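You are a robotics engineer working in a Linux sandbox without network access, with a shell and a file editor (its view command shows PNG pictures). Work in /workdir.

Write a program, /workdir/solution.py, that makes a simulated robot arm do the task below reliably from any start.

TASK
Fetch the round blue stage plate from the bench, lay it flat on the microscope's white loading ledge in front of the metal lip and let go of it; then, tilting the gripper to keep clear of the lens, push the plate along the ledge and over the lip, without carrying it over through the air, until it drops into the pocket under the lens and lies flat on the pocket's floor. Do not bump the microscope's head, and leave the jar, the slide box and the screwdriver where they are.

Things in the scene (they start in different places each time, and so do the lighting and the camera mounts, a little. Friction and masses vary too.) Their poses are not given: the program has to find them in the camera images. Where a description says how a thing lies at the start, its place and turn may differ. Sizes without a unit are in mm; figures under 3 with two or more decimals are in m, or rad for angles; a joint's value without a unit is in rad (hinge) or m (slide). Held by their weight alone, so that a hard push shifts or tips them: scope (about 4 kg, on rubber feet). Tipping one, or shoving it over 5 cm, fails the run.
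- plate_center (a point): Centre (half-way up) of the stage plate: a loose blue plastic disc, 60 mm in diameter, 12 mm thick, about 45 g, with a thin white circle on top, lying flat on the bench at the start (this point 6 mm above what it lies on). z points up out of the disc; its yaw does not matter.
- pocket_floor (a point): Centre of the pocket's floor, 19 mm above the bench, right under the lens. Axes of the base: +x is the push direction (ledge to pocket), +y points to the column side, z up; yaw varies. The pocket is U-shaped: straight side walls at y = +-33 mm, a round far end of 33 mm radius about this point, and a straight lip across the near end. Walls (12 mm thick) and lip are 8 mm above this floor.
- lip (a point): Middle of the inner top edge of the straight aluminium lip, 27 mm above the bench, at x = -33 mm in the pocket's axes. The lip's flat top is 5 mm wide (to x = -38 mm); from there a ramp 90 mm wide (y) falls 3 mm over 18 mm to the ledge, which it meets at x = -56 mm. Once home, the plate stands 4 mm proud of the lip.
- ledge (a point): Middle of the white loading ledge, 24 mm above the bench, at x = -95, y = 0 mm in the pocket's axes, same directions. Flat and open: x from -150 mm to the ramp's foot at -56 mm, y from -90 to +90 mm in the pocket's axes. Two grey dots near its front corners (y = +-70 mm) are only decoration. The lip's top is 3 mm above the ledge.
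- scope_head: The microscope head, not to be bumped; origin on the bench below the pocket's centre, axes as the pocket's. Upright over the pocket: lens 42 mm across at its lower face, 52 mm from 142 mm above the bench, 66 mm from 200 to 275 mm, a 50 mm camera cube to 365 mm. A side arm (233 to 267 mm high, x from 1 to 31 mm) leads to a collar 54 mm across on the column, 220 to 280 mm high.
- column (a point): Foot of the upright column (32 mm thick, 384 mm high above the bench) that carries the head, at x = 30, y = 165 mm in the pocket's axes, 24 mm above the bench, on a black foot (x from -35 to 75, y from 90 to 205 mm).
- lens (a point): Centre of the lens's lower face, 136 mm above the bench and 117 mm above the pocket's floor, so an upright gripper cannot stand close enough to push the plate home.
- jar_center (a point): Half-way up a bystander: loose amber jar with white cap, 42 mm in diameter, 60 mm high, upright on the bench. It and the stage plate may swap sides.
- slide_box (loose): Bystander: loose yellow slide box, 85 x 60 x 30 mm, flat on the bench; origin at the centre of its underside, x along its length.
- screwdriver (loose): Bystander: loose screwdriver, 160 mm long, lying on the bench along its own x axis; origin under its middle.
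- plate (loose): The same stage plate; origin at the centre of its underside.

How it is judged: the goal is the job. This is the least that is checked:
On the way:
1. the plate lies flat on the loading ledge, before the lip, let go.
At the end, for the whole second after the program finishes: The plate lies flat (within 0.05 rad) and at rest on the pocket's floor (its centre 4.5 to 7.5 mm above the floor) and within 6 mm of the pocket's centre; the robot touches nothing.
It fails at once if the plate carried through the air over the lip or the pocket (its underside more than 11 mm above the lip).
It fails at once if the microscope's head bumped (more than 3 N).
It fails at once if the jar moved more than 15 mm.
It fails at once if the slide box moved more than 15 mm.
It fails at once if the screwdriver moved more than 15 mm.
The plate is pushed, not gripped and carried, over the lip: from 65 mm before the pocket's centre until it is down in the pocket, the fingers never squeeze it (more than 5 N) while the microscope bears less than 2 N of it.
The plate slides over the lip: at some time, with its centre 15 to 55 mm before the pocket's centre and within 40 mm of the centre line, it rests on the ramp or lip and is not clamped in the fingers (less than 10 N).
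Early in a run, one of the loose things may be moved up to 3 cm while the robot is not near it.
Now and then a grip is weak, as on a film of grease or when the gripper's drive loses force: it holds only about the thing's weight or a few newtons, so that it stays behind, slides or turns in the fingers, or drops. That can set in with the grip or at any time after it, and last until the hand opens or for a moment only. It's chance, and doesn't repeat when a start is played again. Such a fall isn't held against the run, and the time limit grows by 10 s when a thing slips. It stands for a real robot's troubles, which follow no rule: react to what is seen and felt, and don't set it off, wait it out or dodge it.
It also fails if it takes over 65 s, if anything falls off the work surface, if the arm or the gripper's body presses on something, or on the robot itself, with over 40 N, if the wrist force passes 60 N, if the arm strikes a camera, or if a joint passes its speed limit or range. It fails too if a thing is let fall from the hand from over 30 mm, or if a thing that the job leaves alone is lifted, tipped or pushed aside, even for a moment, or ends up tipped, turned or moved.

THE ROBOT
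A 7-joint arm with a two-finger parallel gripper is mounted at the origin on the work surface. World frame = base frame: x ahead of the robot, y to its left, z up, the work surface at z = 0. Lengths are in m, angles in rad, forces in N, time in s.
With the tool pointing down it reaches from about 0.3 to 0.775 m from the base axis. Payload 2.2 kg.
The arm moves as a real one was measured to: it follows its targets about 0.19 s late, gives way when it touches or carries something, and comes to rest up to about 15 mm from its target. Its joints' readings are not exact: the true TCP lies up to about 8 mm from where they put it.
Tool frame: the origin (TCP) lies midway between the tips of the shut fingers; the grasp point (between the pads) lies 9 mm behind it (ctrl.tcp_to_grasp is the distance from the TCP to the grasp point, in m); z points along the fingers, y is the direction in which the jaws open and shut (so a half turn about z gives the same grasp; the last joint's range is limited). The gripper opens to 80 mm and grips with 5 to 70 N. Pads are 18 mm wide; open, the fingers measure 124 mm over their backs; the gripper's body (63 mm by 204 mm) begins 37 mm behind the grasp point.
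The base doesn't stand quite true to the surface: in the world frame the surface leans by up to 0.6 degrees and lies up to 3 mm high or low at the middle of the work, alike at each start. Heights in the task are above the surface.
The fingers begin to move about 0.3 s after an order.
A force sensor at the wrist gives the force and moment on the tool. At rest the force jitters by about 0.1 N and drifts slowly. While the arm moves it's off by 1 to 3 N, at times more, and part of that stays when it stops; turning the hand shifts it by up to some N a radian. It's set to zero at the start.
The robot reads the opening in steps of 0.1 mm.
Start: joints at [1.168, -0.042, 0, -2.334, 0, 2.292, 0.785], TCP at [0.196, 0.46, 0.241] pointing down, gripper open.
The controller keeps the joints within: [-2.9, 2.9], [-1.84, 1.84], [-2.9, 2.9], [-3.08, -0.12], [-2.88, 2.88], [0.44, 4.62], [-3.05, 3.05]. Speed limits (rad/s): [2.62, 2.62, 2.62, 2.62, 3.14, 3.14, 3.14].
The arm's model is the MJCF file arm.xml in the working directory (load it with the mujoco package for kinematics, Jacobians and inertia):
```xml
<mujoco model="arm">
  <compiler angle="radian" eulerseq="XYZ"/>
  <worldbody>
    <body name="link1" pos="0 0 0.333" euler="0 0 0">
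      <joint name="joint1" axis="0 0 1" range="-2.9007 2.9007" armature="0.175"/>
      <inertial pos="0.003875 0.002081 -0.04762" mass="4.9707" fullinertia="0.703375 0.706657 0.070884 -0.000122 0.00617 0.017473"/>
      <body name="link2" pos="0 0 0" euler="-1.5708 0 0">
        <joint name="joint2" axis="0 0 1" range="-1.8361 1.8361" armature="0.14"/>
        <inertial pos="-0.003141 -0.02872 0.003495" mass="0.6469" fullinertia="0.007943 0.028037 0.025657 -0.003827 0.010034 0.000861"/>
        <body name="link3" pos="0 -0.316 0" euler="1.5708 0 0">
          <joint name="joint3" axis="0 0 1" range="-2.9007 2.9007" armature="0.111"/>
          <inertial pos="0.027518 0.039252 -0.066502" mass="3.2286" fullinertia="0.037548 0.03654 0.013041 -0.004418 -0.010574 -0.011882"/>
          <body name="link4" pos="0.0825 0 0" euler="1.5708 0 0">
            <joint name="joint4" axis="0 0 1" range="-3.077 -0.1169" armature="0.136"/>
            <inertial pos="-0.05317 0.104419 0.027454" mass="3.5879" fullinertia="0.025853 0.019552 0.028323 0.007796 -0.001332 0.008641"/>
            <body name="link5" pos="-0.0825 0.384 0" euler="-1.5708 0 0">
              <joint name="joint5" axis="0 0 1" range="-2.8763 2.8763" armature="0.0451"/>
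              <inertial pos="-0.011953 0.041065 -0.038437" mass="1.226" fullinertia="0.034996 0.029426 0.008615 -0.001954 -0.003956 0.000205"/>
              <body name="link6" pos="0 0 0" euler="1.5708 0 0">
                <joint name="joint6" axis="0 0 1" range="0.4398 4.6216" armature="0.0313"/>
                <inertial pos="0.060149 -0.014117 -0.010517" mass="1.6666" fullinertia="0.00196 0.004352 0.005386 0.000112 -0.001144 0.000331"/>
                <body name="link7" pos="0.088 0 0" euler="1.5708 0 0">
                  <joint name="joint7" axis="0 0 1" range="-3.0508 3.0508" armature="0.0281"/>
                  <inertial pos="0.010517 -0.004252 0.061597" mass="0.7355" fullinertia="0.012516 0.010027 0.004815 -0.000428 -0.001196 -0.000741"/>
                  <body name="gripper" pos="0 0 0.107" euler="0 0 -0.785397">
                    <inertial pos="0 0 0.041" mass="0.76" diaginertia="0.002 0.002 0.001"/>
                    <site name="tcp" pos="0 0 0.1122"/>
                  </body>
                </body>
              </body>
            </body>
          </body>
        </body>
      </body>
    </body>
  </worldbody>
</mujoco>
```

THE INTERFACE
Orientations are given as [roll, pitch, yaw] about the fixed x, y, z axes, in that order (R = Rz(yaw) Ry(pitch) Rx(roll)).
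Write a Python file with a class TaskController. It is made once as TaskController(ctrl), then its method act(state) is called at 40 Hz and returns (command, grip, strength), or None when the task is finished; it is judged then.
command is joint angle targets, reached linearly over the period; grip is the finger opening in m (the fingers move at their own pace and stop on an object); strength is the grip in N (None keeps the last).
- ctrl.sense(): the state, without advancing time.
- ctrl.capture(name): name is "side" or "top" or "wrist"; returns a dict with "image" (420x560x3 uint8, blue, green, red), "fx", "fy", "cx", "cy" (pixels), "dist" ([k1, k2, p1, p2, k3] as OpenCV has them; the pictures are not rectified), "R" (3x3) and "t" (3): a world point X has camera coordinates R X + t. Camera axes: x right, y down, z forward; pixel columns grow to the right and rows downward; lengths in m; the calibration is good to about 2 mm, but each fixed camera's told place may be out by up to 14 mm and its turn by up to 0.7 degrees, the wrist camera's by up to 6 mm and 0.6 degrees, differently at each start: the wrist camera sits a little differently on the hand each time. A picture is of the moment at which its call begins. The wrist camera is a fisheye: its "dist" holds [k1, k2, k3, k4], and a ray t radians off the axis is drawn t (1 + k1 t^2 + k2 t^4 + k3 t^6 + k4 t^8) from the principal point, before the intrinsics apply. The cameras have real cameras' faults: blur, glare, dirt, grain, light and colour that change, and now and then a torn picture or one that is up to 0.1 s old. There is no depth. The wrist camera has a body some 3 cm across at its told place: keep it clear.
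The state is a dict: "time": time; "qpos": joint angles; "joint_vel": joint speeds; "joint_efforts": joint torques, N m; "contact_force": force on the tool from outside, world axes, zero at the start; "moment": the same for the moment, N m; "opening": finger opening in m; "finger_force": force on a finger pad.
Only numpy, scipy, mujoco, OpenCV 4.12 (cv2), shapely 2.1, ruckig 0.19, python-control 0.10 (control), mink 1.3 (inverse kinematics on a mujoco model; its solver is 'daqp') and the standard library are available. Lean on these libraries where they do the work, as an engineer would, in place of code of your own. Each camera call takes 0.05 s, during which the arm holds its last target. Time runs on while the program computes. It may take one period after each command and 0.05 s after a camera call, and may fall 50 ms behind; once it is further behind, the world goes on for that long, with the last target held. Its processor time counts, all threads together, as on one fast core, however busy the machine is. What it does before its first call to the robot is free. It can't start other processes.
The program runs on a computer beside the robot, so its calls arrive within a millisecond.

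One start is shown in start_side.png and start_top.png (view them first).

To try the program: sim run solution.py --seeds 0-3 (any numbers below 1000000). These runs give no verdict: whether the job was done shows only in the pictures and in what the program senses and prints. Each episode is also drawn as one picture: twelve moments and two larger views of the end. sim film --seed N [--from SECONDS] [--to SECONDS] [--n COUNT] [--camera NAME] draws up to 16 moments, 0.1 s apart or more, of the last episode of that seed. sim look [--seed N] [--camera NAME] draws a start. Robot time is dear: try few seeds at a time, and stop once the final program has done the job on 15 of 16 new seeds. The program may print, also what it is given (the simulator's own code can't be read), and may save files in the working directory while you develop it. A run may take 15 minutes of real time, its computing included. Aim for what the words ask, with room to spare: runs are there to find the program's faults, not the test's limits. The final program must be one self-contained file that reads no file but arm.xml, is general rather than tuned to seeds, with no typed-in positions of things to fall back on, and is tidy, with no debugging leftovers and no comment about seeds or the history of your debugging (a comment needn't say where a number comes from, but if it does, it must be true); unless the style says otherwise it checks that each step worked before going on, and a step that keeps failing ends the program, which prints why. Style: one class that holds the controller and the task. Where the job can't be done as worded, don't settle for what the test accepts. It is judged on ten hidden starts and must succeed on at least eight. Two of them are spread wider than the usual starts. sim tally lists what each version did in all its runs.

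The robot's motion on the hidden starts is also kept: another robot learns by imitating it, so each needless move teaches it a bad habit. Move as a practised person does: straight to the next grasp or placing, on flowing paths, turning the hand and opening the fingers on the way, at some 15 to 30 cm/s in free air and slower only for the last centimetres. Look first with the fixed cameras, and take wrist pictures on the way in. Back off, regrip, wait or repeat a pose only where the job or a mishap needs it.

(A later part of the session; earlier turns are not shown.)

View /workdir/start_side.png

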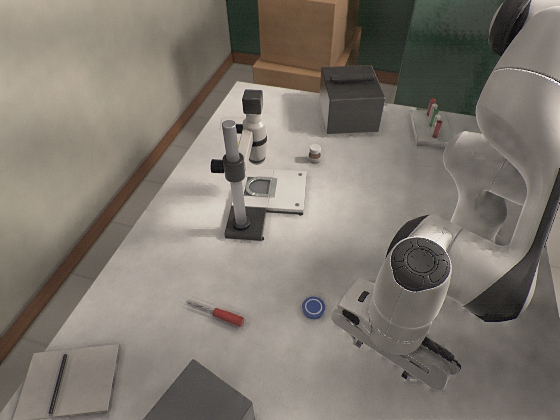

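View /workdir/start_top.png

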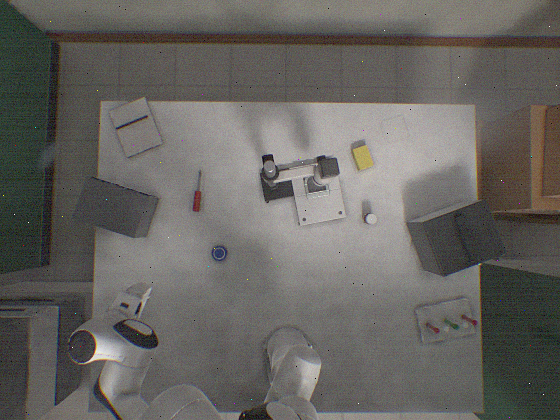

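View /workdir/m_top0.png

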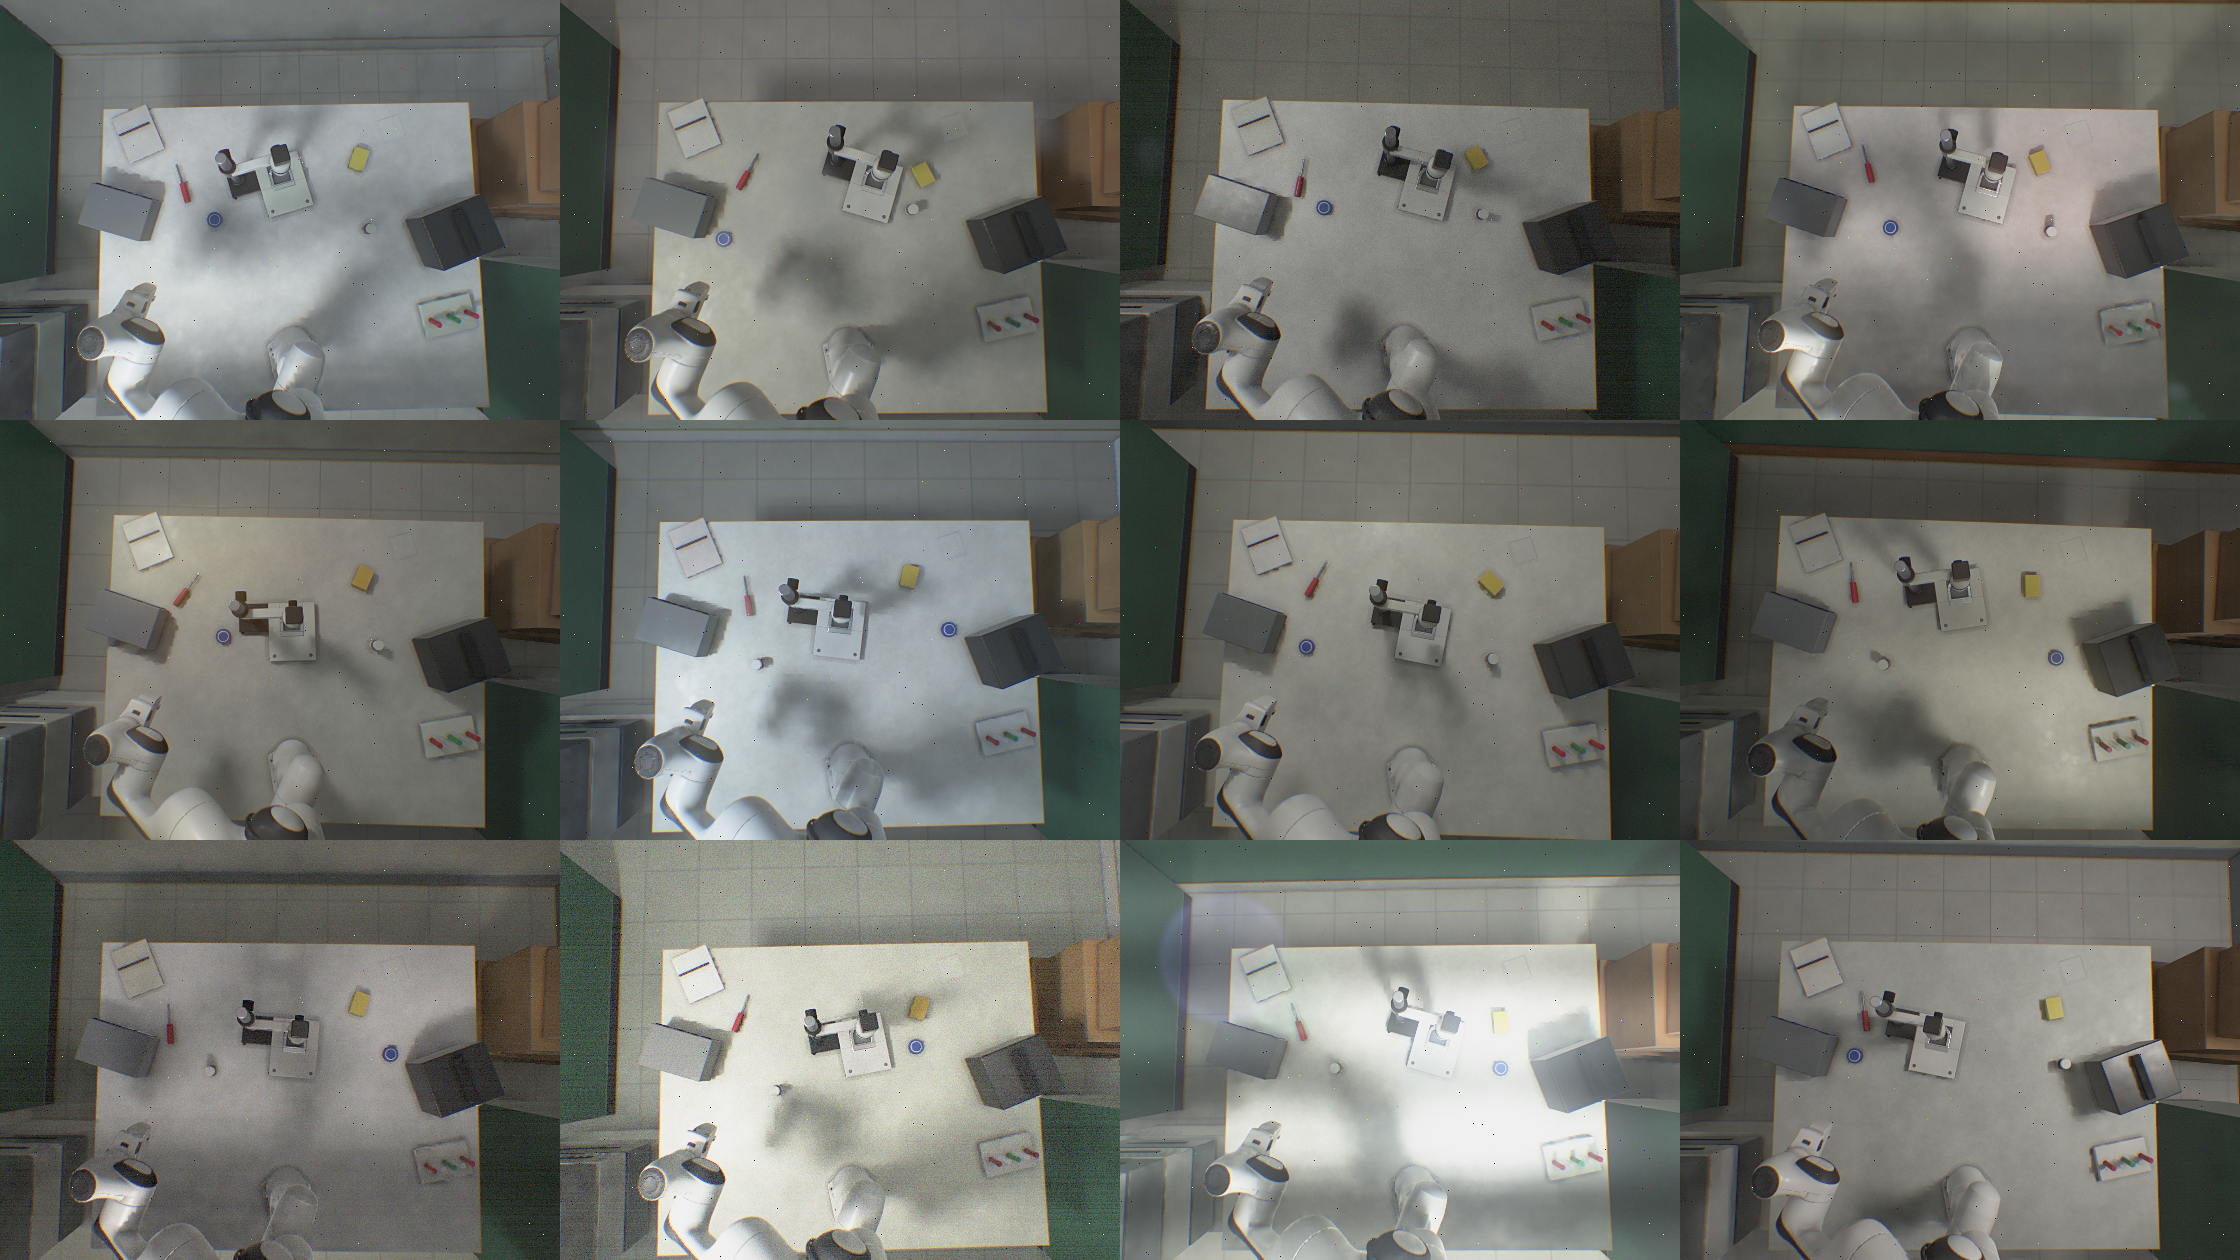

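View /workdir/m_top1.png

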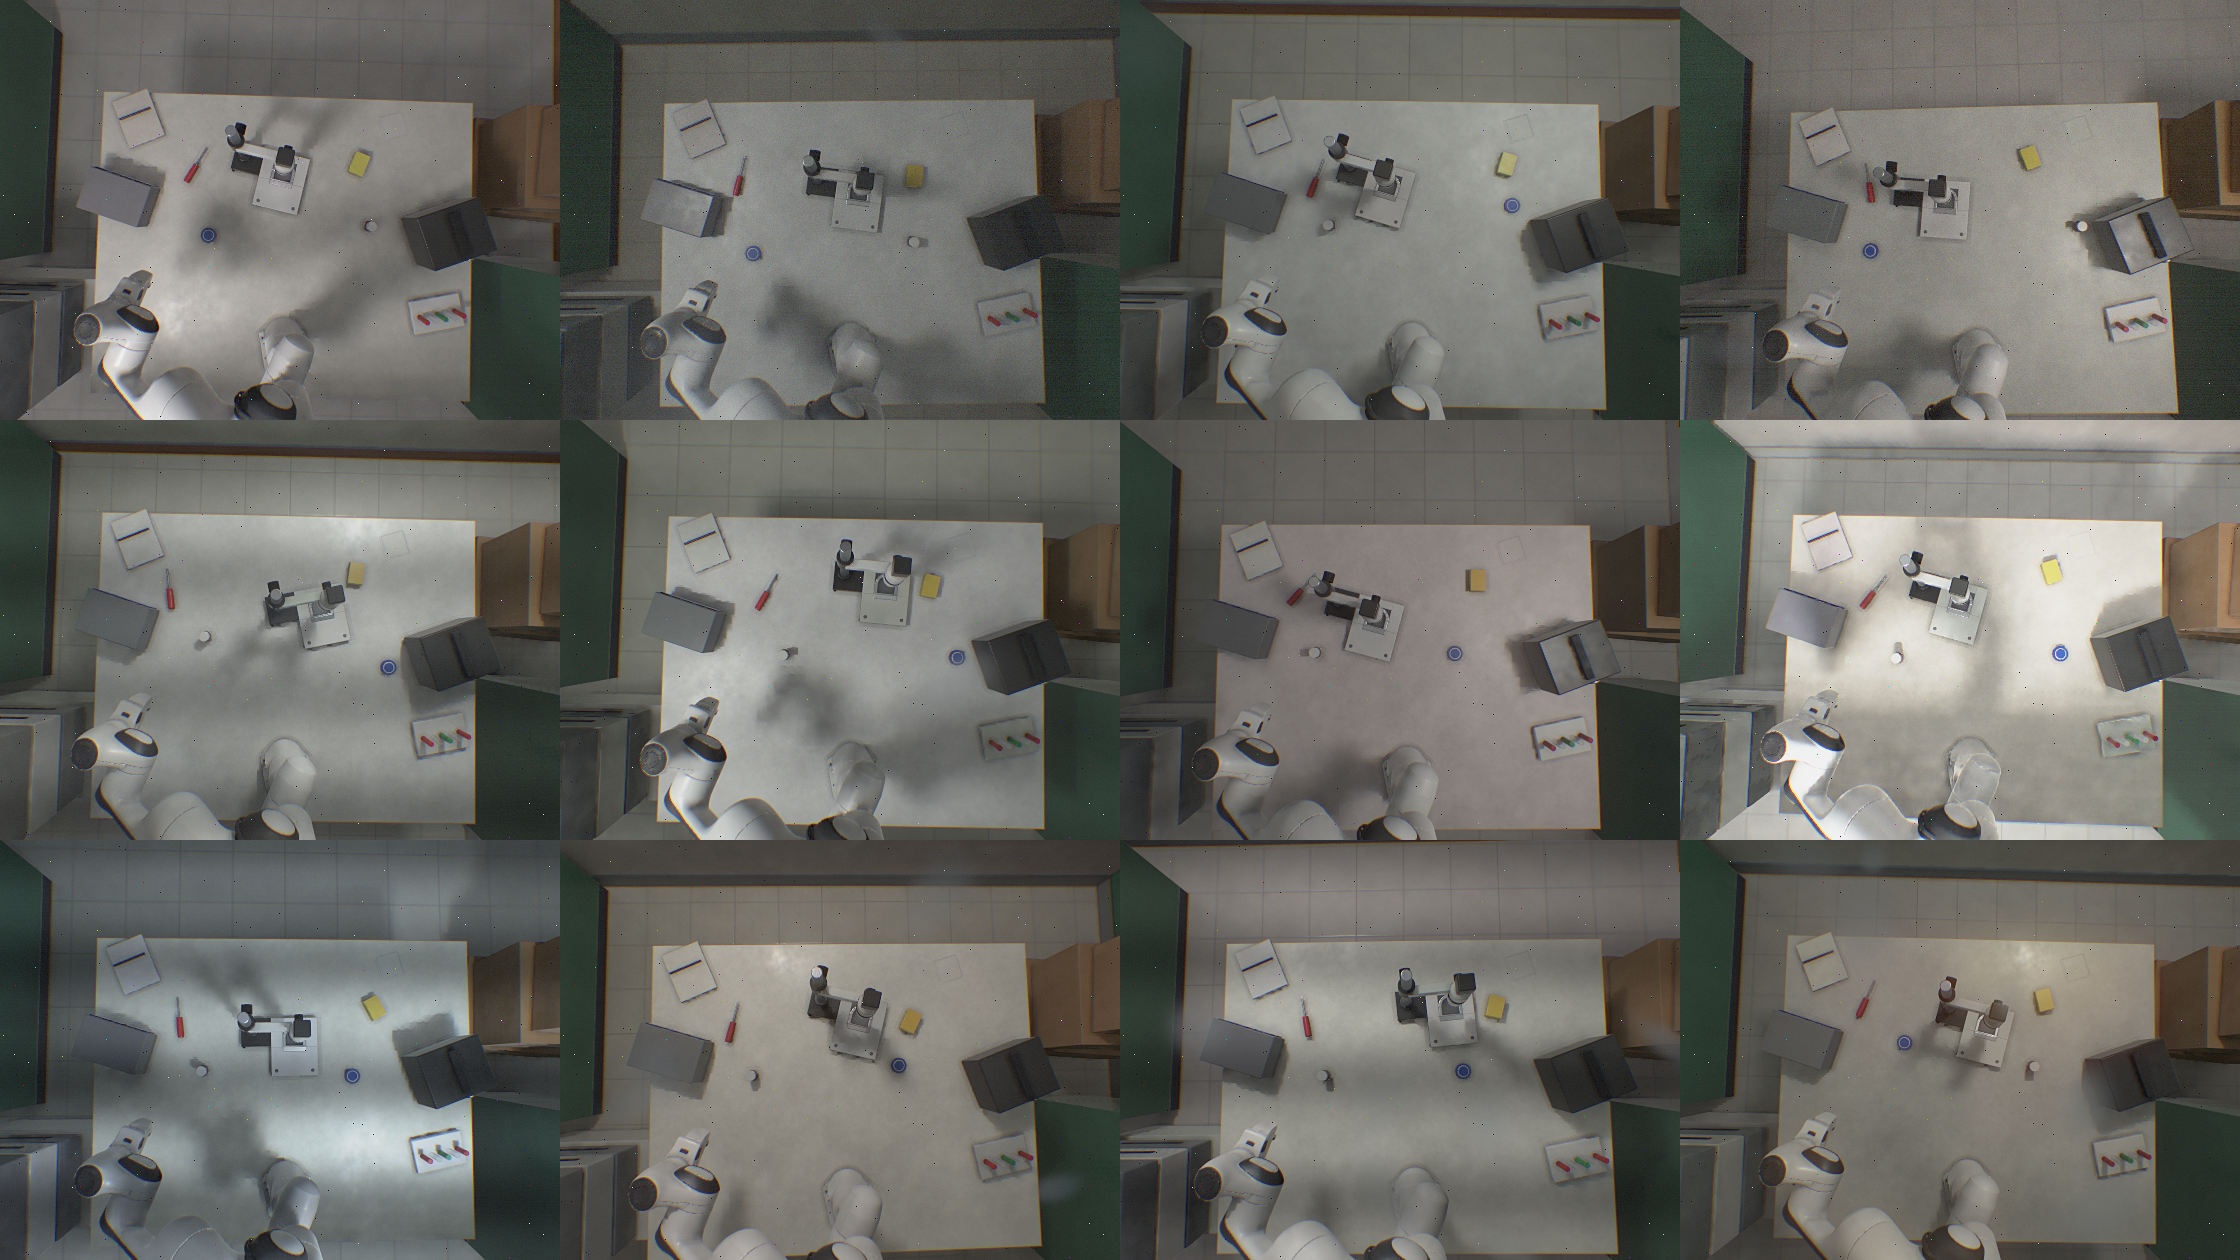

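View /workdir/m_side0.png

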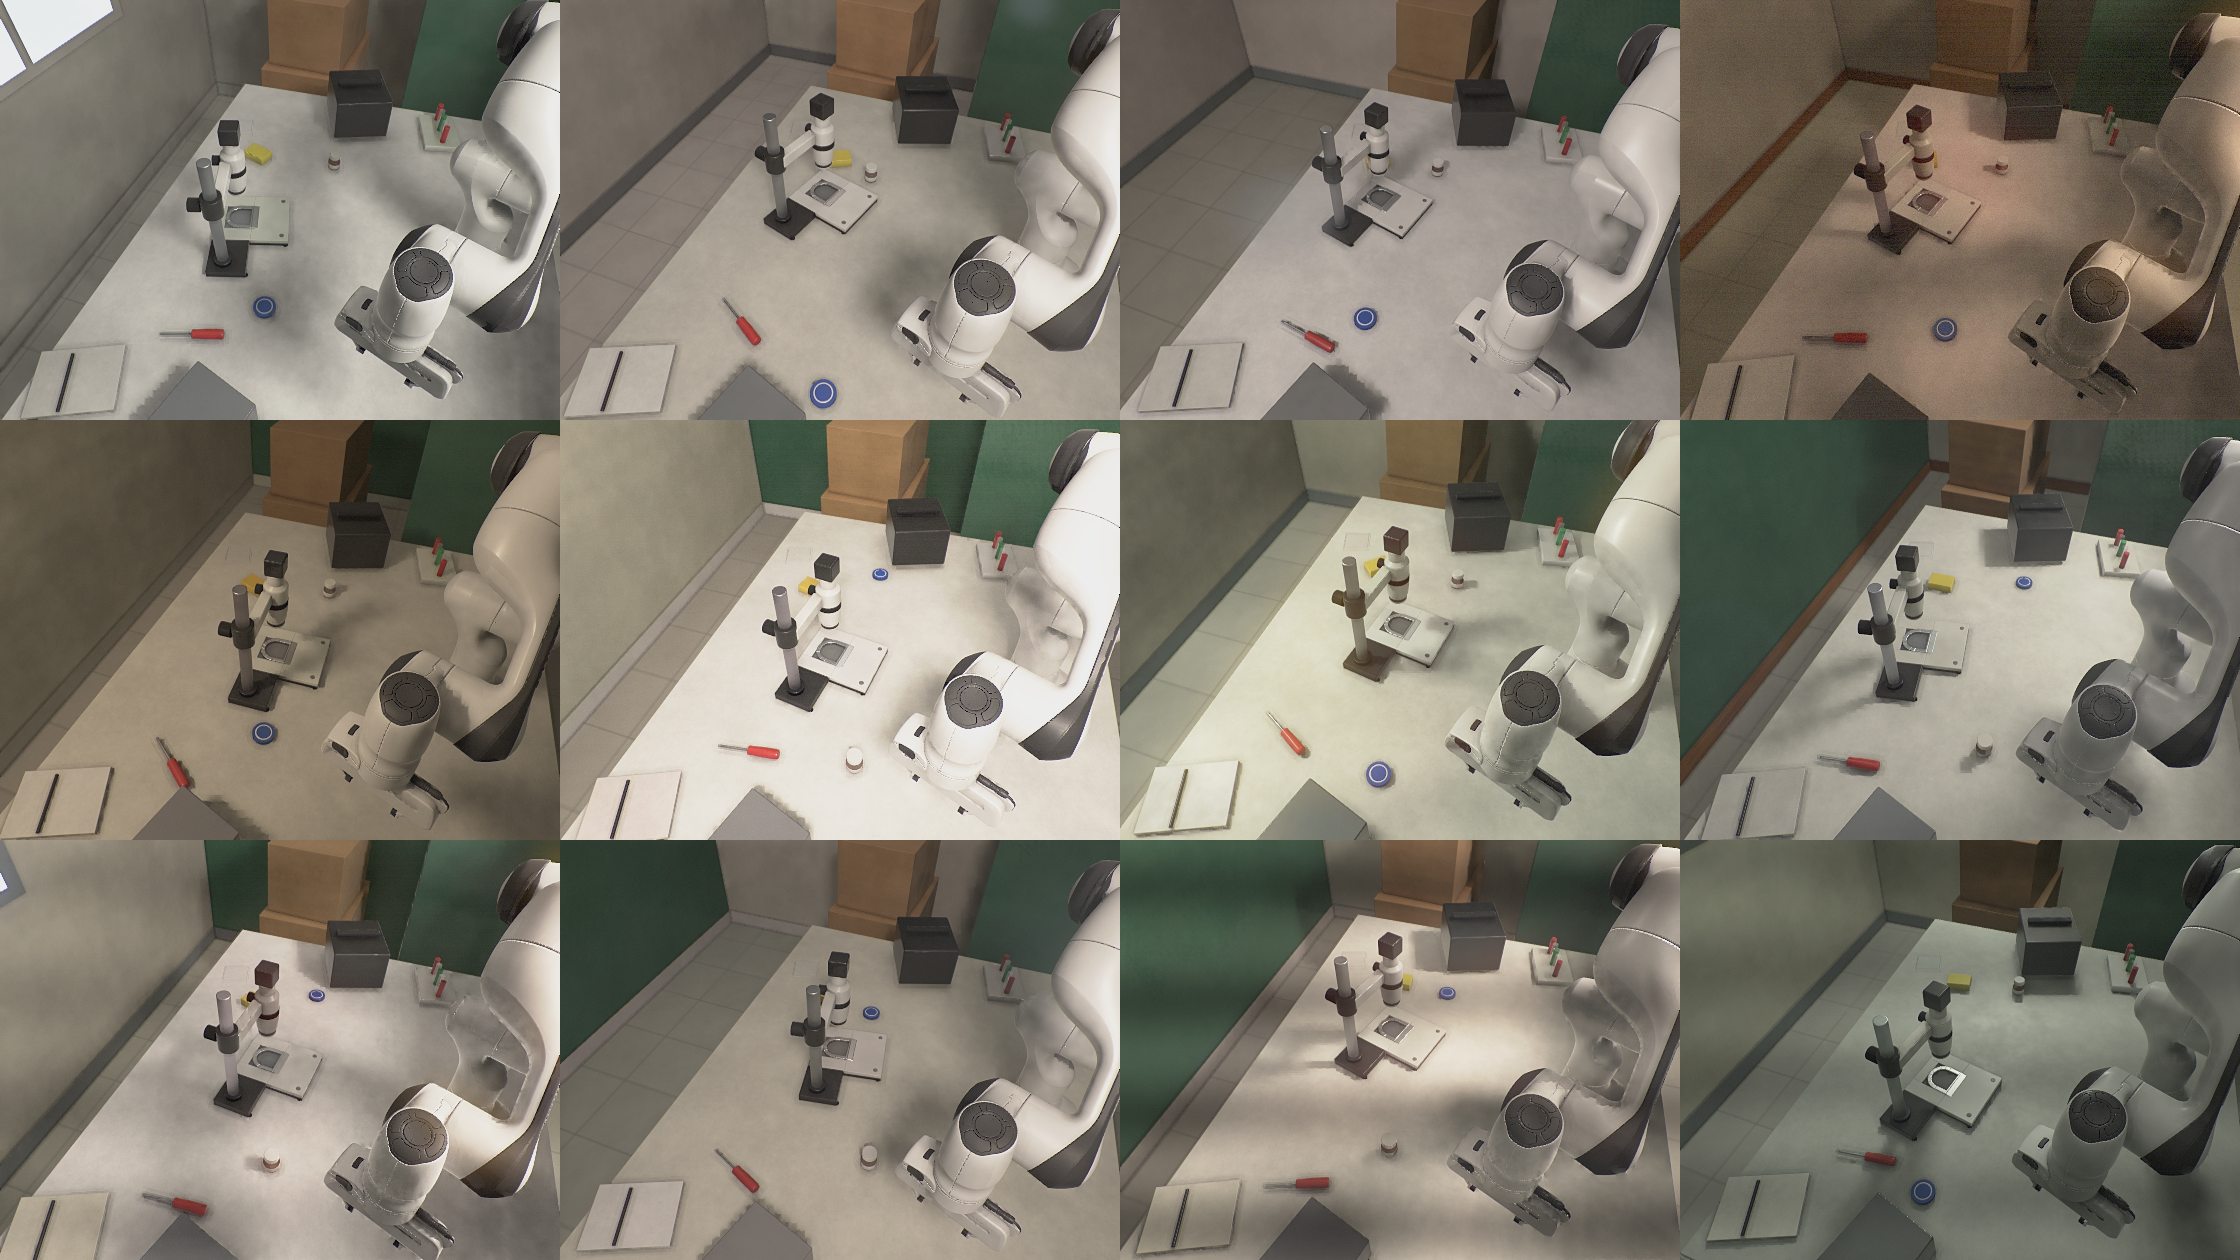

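```bash
cd /workdir; cat > z.py <<'E'
import pickle,glob,cv2,numpy as np
fs=sorted(glob.glob('data/cap_*.pkl'))
d=pickle.load(open(fs[0],'rb'))
a=cv2.resize(d['top'][0]['image'][125:245,200:360],None,fx=6,fy=6,interpolation=cv2.INTER_CUBIC)
b=cv2.resize(d['side'][0]['image'][110:290,120:360],None,fx=4,fy=4,interpolation=cv2.INTER_CUBIC)
c=cv2.resize(d['side'][0]['image'][230:410,300:540],None,fx=4,fy=4,interpolation=cv2.INTER_CUBIC)
w=cv2.resize(d['wrist'][0]['image'],(960,720),interpolation=cv2.INTER_CUBIC); w=(255*(w/255.)**.5).astype('uint8')
cv2.imwrite('z.png',np.vstack([np.hstack([a,b]),np.hstack([c,w])]))
ims=[pickle.load(open(f,'rb'))['wrist'][0]['image'] for f in fs[:12]]
cv2.imwrite(f'm_w.png',np.vstack([np.hstack(ims[i:i+4]) for i in (0,4,8)]))
import mujoco
m=mujoco.MjModel.from_xml_path('arm.xml');dd=mujoco.MjData(m)
np.set_printoptions(precision=4,suppress=True)
for f in fs[:4]:
  d=pickle.load(open(f,'rb'))
  dd.qpos[:]=d['state']['qpos'];mujoco.mj_kinematics(m,dd)
  R=dd.site_xmat[0].reshape(3,3);p=dd.site_xpos[0]
  c=d['wrist'][0];C=-c['R'].T@c['t']
  print(R.T@(C-p)); print(R.T@c['R'].T)
print(R,p)
E
python z.py
```

View /workdir/z.png

View /workdir/m_w.png

```text
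[ 0.0833  0.0139 -0.0911]
[[ 0.0002 -0.9275 -0.3739]
 [ 1.     -0.0001  0.0008]
 [-0.0008 -0.3739  0.9275]]
[ 0.0833  0.0139 -0.0911]
[[ 0.0003 -0.9275 -0.3739]
 [ 1.     -0.0001  0.0008]
 [-0.0008 -0.3739  0.9275]]
[ 0.0833  0.0139 -0.0911]
[[ 0.0002 -0.9275 -0.3739]
 [ 1.     -0.0001  0.0008]
 [-0.0008 -0.3739  0.9275]]
[ 0.0833  0.0139 -0.0911]
[[ 0.0002 -0.9275 -0.3739]
 [ 1.     -0.0001  0.0008]
 [-0.0008 -0.3739  0.9275]]
[[ 0.3929  0.9196  0.0006]
 [ 0.9196 -0.3929  0.0016]
 [ 0.0017 -0.     -1.    ]] [0.1966 0.4602 0.242 ]
```

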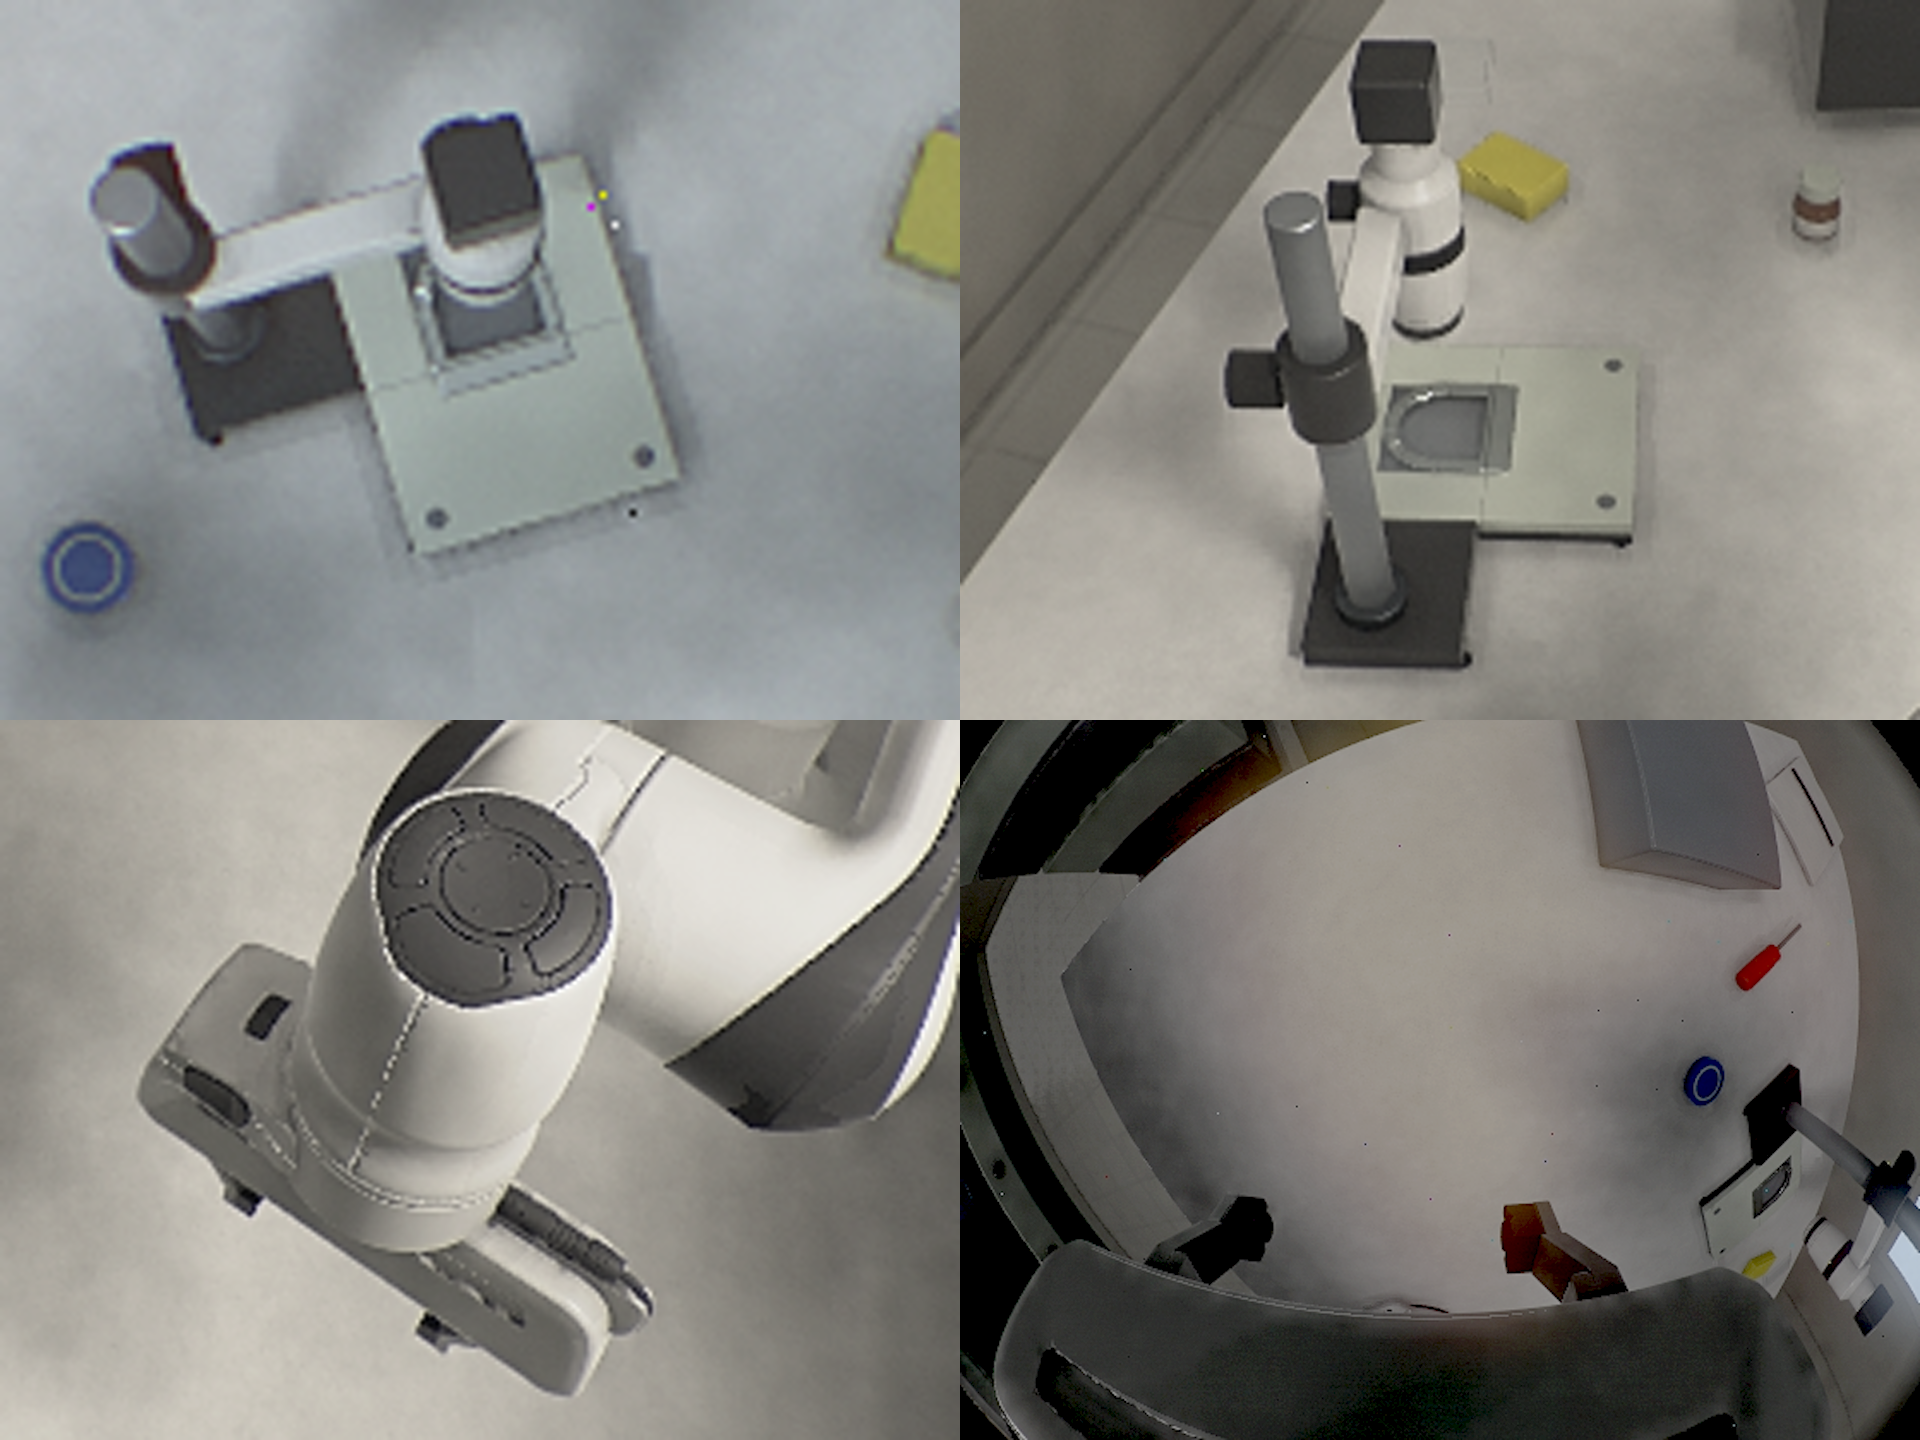

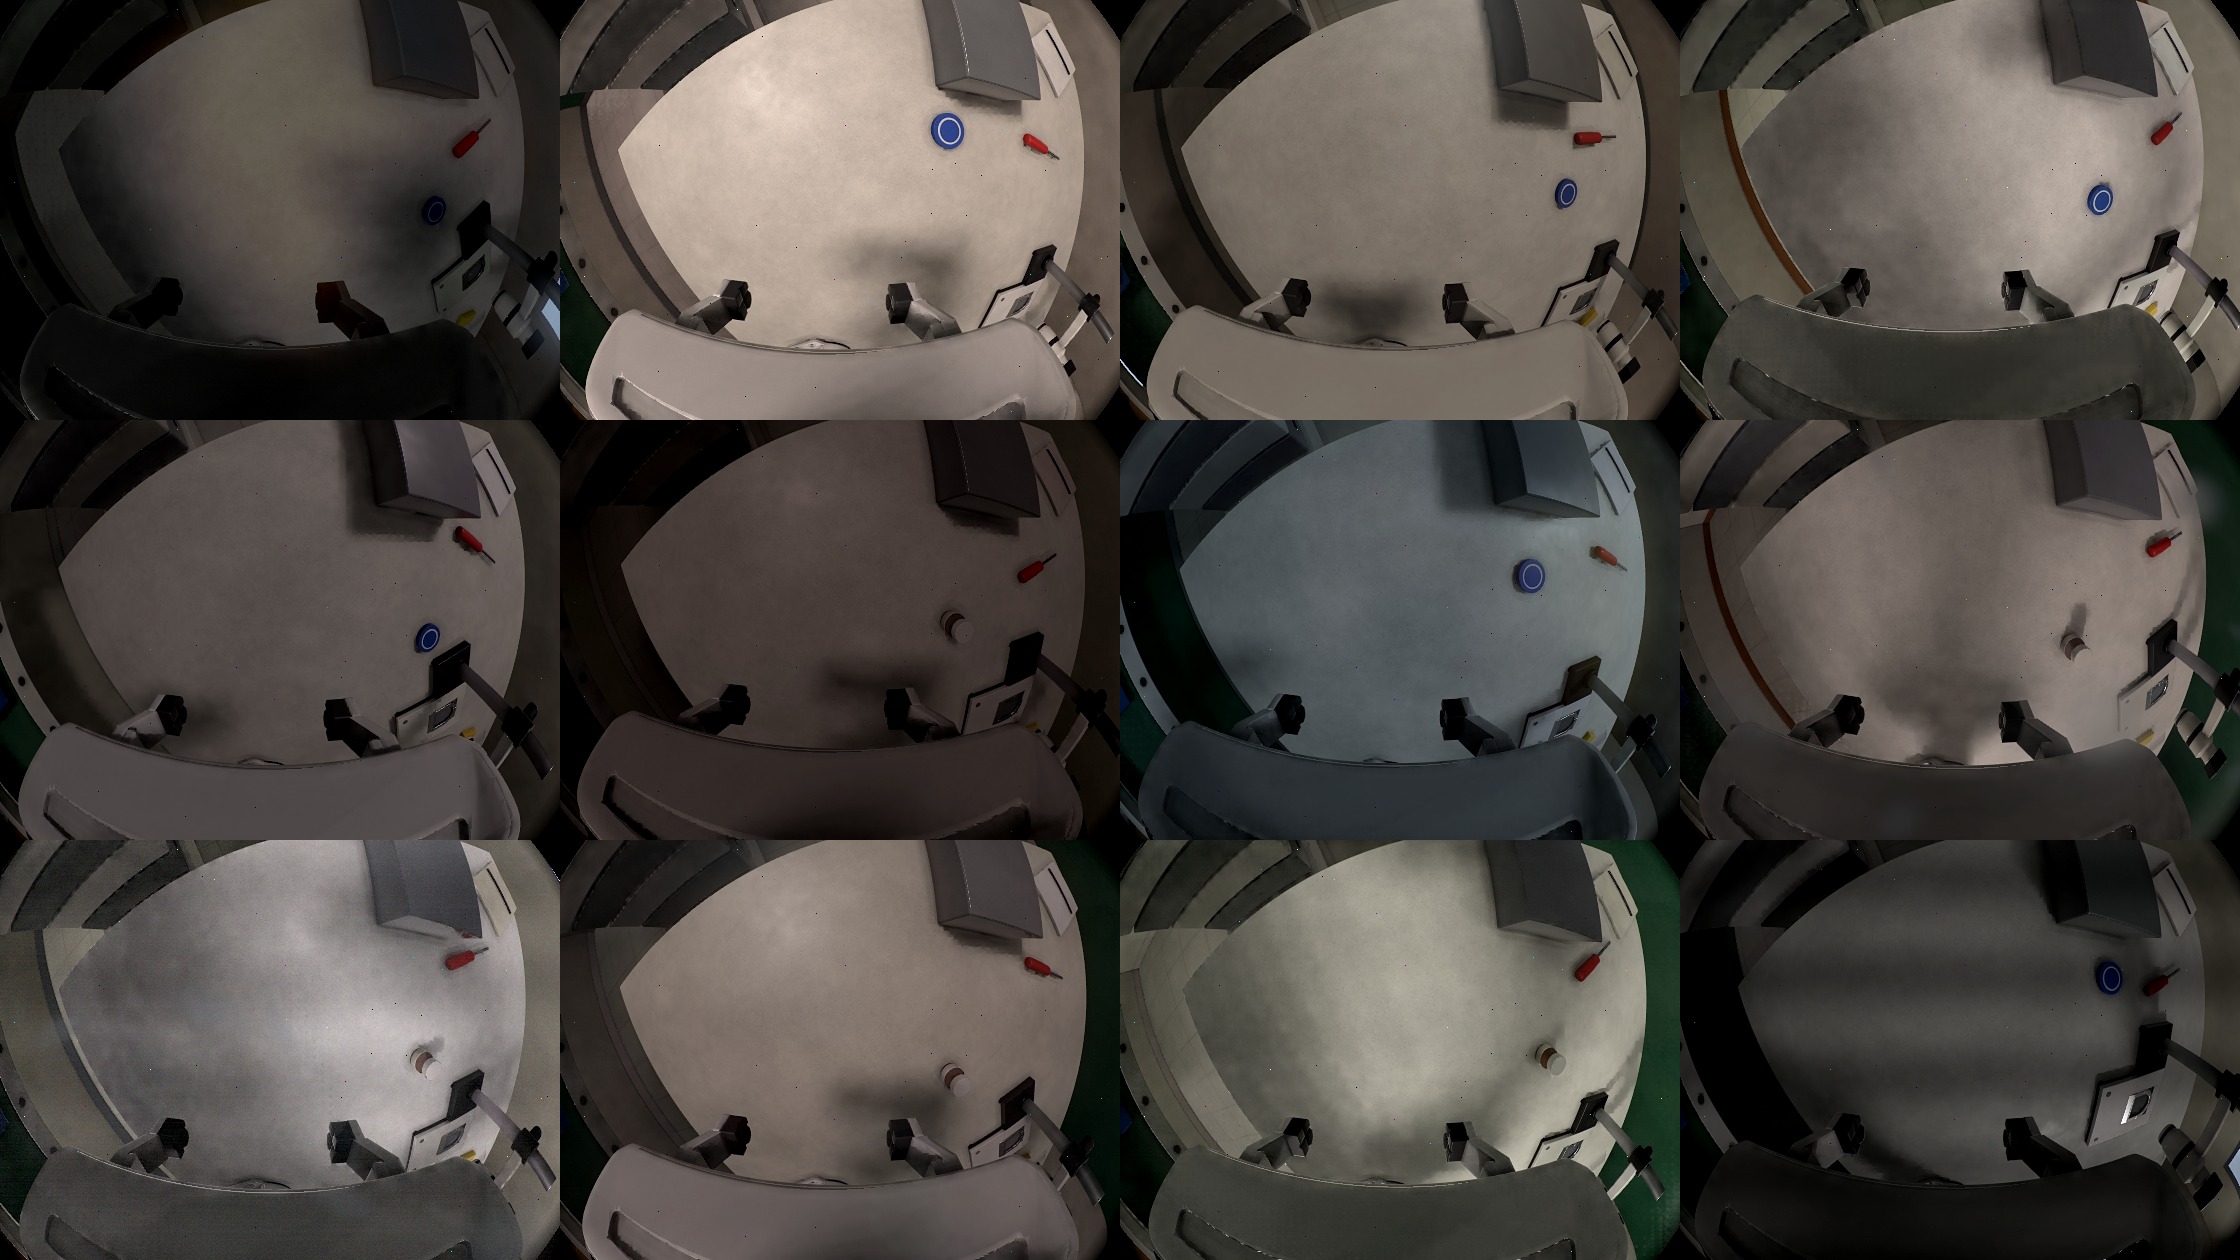

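```bash
cd /workdir; cat > v0.py <<'E'
import pickle,glob,cv2,numpy as np,time
def project(c,P):
    X=P@c['R'].T+c['t']; k=c['dist']
    if len(k)==4:
        r=np.hypot(X[...,0],X[...,1])+1e-12; t=np.arctan2(r,X[...,2]); t2=t*t
        s=t*(1+t2*(k[0]+t2*(k[1]+t2*(k[2]+t2*k[3]))))/r; x=X[...,0]*s;y=X[...,1]*s
    else:
        a=X[...,0]/X[...,2];b=X[...,1]/X[...,2];r=a*a+b*b;s=1+r*(k[0]+r*(k[1]+r*k[4]))
        x=a*s+2*k[2]*a*b+k[3]*(r+2*a*a);y=b*s+k[2]*(r+2*b*b)+2*k[3]*a*b
    return np.stack([c['fx']*x+c['cx'],c['fy']*y+c['cy']],-1)
def rect(c,z,xs,ys,T=None):
    P=np.stack(np.broadcast_arrays(xs[:,None],ys[None,:],z),-1)
    if T is not None: P=P@T[:3,:3].T+T[:3,3]
    return cv2.remap(c['image'],project(c,P).astype('f4'),None,cv2.INTER_CUBIC)
def TT(x,y,a):
    T=np.eye(4);T[:2,:2]=[[np.cos(a),-np.sin(a)],[np.sin(a),np.cos(a)]];T[:2,3]=x,y;return T
fs=sorted(glob.glob('data/cap_*.pkl'))
if __name__=='__main__':
  acc={'top':[],'side':[]}
  for f in fs:
    d=pickle.load(open(f,'rb')); out=[]
    for cam in ('top','side'):
        c=d[cam][0]; xs=np.arange(.25,.85,.002);ys=np.arange(-.4,.4,.002)
        g=np.log(cv2.cvtColor(rect(c,.024,xs,ys),cv2.COLOR_BGR2GRAY).astype('f4')+8)
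        k=cv2.getStructuringElement(cv2.MORPH_ELLIPSE,(11,11))
        gs=cv2.GaussianBlur(g,(0,0),1.5)
        ring=np.zeros((15,15),'u1');cv2.circle(ring,(7,7),6,1,1)
        r=cv2.erode(gs,ring)-gs
        pk=np.argwhere((r==cv2.dilate(r,k))&(r>.04)); pk=pk[np.argsort(-r[tuple(pk.T)])][:30]
        P=np.c_[xs[pk[:,0]],ys[pk[:,1]]]; best=(-9,)
        for i in range(len(P)):
          for j in range(len(P)):
            v=P[i]-P[j]
            if abs(np.linalg.norm(v)-.14)<.008:
                a=np.arctan2(-v[0],v[1]);m=(P[i]+P[j])/2+.135*np.array([np.cos(a),np.sin(a)])
                T=TT(*m,a)
                def smp(x,y):
                    Q=np.array([[u,w,0,1] for u in x for w in y])@T.T
                    ii=np.clip(((Q[:,:2]-[.25,-.4])/.002).astype(int),0,[299,399]);return np.median(gs[ii[:,0],ii[:,1]])
                s=smp([-.12,-.1,-.08],[-.06,0,.06])-smp([-.025,-.015,0],[.105,.12,.135])+3*min(r[tuple(pk[i])],r[tuple(pk[j])])
                if s>best[0]:best=(s,*m,a,np.linalg.norm(v))
        out.append(np.round(best,3))
        if len(best)>1: acc[cam].append(rect(c,.024,np.arange(.12,-.2,-.0004),np.arange(.24,-.12,-.0004),TT(*best[1:4])))
    c=d['top'][0];xs=np.arange(.15,.85,.002);ys=np.arange(-.6,.6,.002)
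    im=cv2.GaussianBlur(rect(c,.012,xs,ys).astype('f4'),(0,0),6);b=(im[...,0]-im[...,2])/(im.sum(-1)+30)
    i,j=np.unravel_index(b.argmax(),b.shape)
    print(*out,round(xs[i],3),round(ys[j],3),b.max().round(2), 'q1-yaw',round(np.arctan2(out[0][2]-.1*np.sin(out[0][3]),out[0][1]-.1*np.cos(out[0][3]))-out[0][3],2))
  o=[]
  for k in acc:
    m=np.median(acc[k],0).astype('u1')
    for x in range(-200,121,20): cv2.putText(m,str(x),(0,int((120-x)*2.5)),0,.4,(0,0,255));cv2.line(m,(30,int((120-x)*2.5)),(45,int((120-x)*2.5)),(0,0,255))
    o.append(m)
  cv2.imwrite('z.png',np.hstack(o))
E
python v0.py
```

View /workdir/z.png

```text
[2.069 0.652 0.05  0.262 0.139] [2.153 0.656 0.034 0.266 0.137] 0.476 0.31 0.15 q1-yaw -0.22
[ 2.368  0.643 -0.108 -0.29   0.14 ] [ 2.576  0.627 -0.093 -0.294  0.138] 0.416 0.48 0.1 q1-yaw 0.15
[ 2.566  0.658 -0.085 -0.242  0.142] [ 2.508  0.662 -0.068 -0.248  0.138] 0.53 0.33 0.14 q1-yaw 0.13
[ 2.491  0.634 -0.064 -0.262  0.139] [ 2.369  0.642 -0.056 -0.252  0.136] 0.446 0.326 0.15 q1-yaw 0.19
[1.998 0.532 0.004 0.043 0.14 ] [2.145 0.534 0.012 0.043 0.14 ] 0.464 0.272 0.08 q1-yaw -0.04
[ 2.234  0.553  0.03  -0.13   0.139] [ 2.303  0.553  0.032 -0.132  0.137] 0.498 -0.394 0.19 q1-yaw 0.22
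[ 2.193  0.544 -0.042 -0.16   0.138] [ 2.148  0.548 -0.028 -0.158  0.14 ] 0.436 0.414 0.15 q1-yaw 0.1
[2.024 0.674 0.024 0.158 0.14 ] [2.125 0.667 0.016 0.172 0.14 ] 0.412 -0.364 0.08 q1-yaw -0.14
[ 2.292  0.568 -0.034 -0.071  0.14 ] [ 2.236  0.572 -0.023 -0.087  0.139] 0.508 -0.41 0.14 q1-yaw 0.01
[ 2.117  0.592 -0.044  0.158  0.14 ] [ 2.093  0.578 -0.017  0.163  0.136] 0.536 -0.26 0.13 q1-yaw -0.28
[ 0.99   0.565 -0.102 -0.276  0.139] [ 1.873  0.595 -0.104 -0.276  0.139] 0.43 -0.342 0.07 q1-yaw 0.12
[ 2.577  0.574  0.119 -0.203  0.139] [ 1.708  0.577  0.12  -0.172  0.14 ] 0.494 0.448 0.15 q1-yaw 0.49
[ 2.398  0.641  0.017 -0.217  0.139] [ 2.118  0.639  0.038 -0.22   0.137] 0.384 0.308 0.14 q1-yaw 0.29
[ 2.194  0.596 -0.028 -0.158  0.14 ] [ 2.148  0.578 -0.034 -0.144  0.139] 0.354 0.39 0.12 q1-yaw 0.13
[ 2.129  0.607  0.106 -0.272  0.141] [ 1.415  0.597  0.108 -0.29   0.14 ] 0.53 -0.382 0.12 q1-yaw 0.53
[ 2.542  0.567  0.098 -0.086  0.141] [ 1.57   0.587  0.096 -0.086  0.141] 0.366 0.398 0.16 q1-yaw 0.31
[ 2.082  0.591 -0.113  0.217  0.139] [ 2.024  0.603 -0.121  0.217  0.139] 0.354 -0.388 0.16 q1-yaw -0.48
[ 2.35   0.67  -0.111 -0.087  0.139] [ 2.219  0.685 -0.132 -0.086  0.141] 0.394 -0.388 0.11 q1-yaw -0.09
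[ 2.753  0.58   0.126 -0.262  0.139] [ 2.106  0.584  0.118 -0.262  0.139] 0.442 -0.174 0.09 q1-yaw 0.57
[ 2.331  0.613  0.053 -0.259  0.141] [ 1.994  0.608  0.068 -0.252  0.136] 0.414 -0.332 0.19 q1-yaw 0.41
[ 2.25   0.554 -0.044  0.014  0.14 ] [ 2.394  0.569 -0.032  0.029  0.14 ] 0.396 -0.278 0.19 q1-yaw -0.11
[ 1.907  0.667 -0.057 -0.259  0.141] [ 1.799  0.64  -0.056 -0.252  0.136] 0.47 -0.198 0.13 q1-yaw 0.2
[ 2.426  0.68  -0.148  0.071  0.14 ] [ 2.39   0.677 -0.133  0.101  0.139] 0.424 -0.192 0.17 q1-yaw -0.33
[ 1.808  0.6   -0.08  -0.248  0.138] [ 1.498  0.599 -0.066 -0.22   0.137] 0.522 0.25 0.12 q1-yaw 0.14
```

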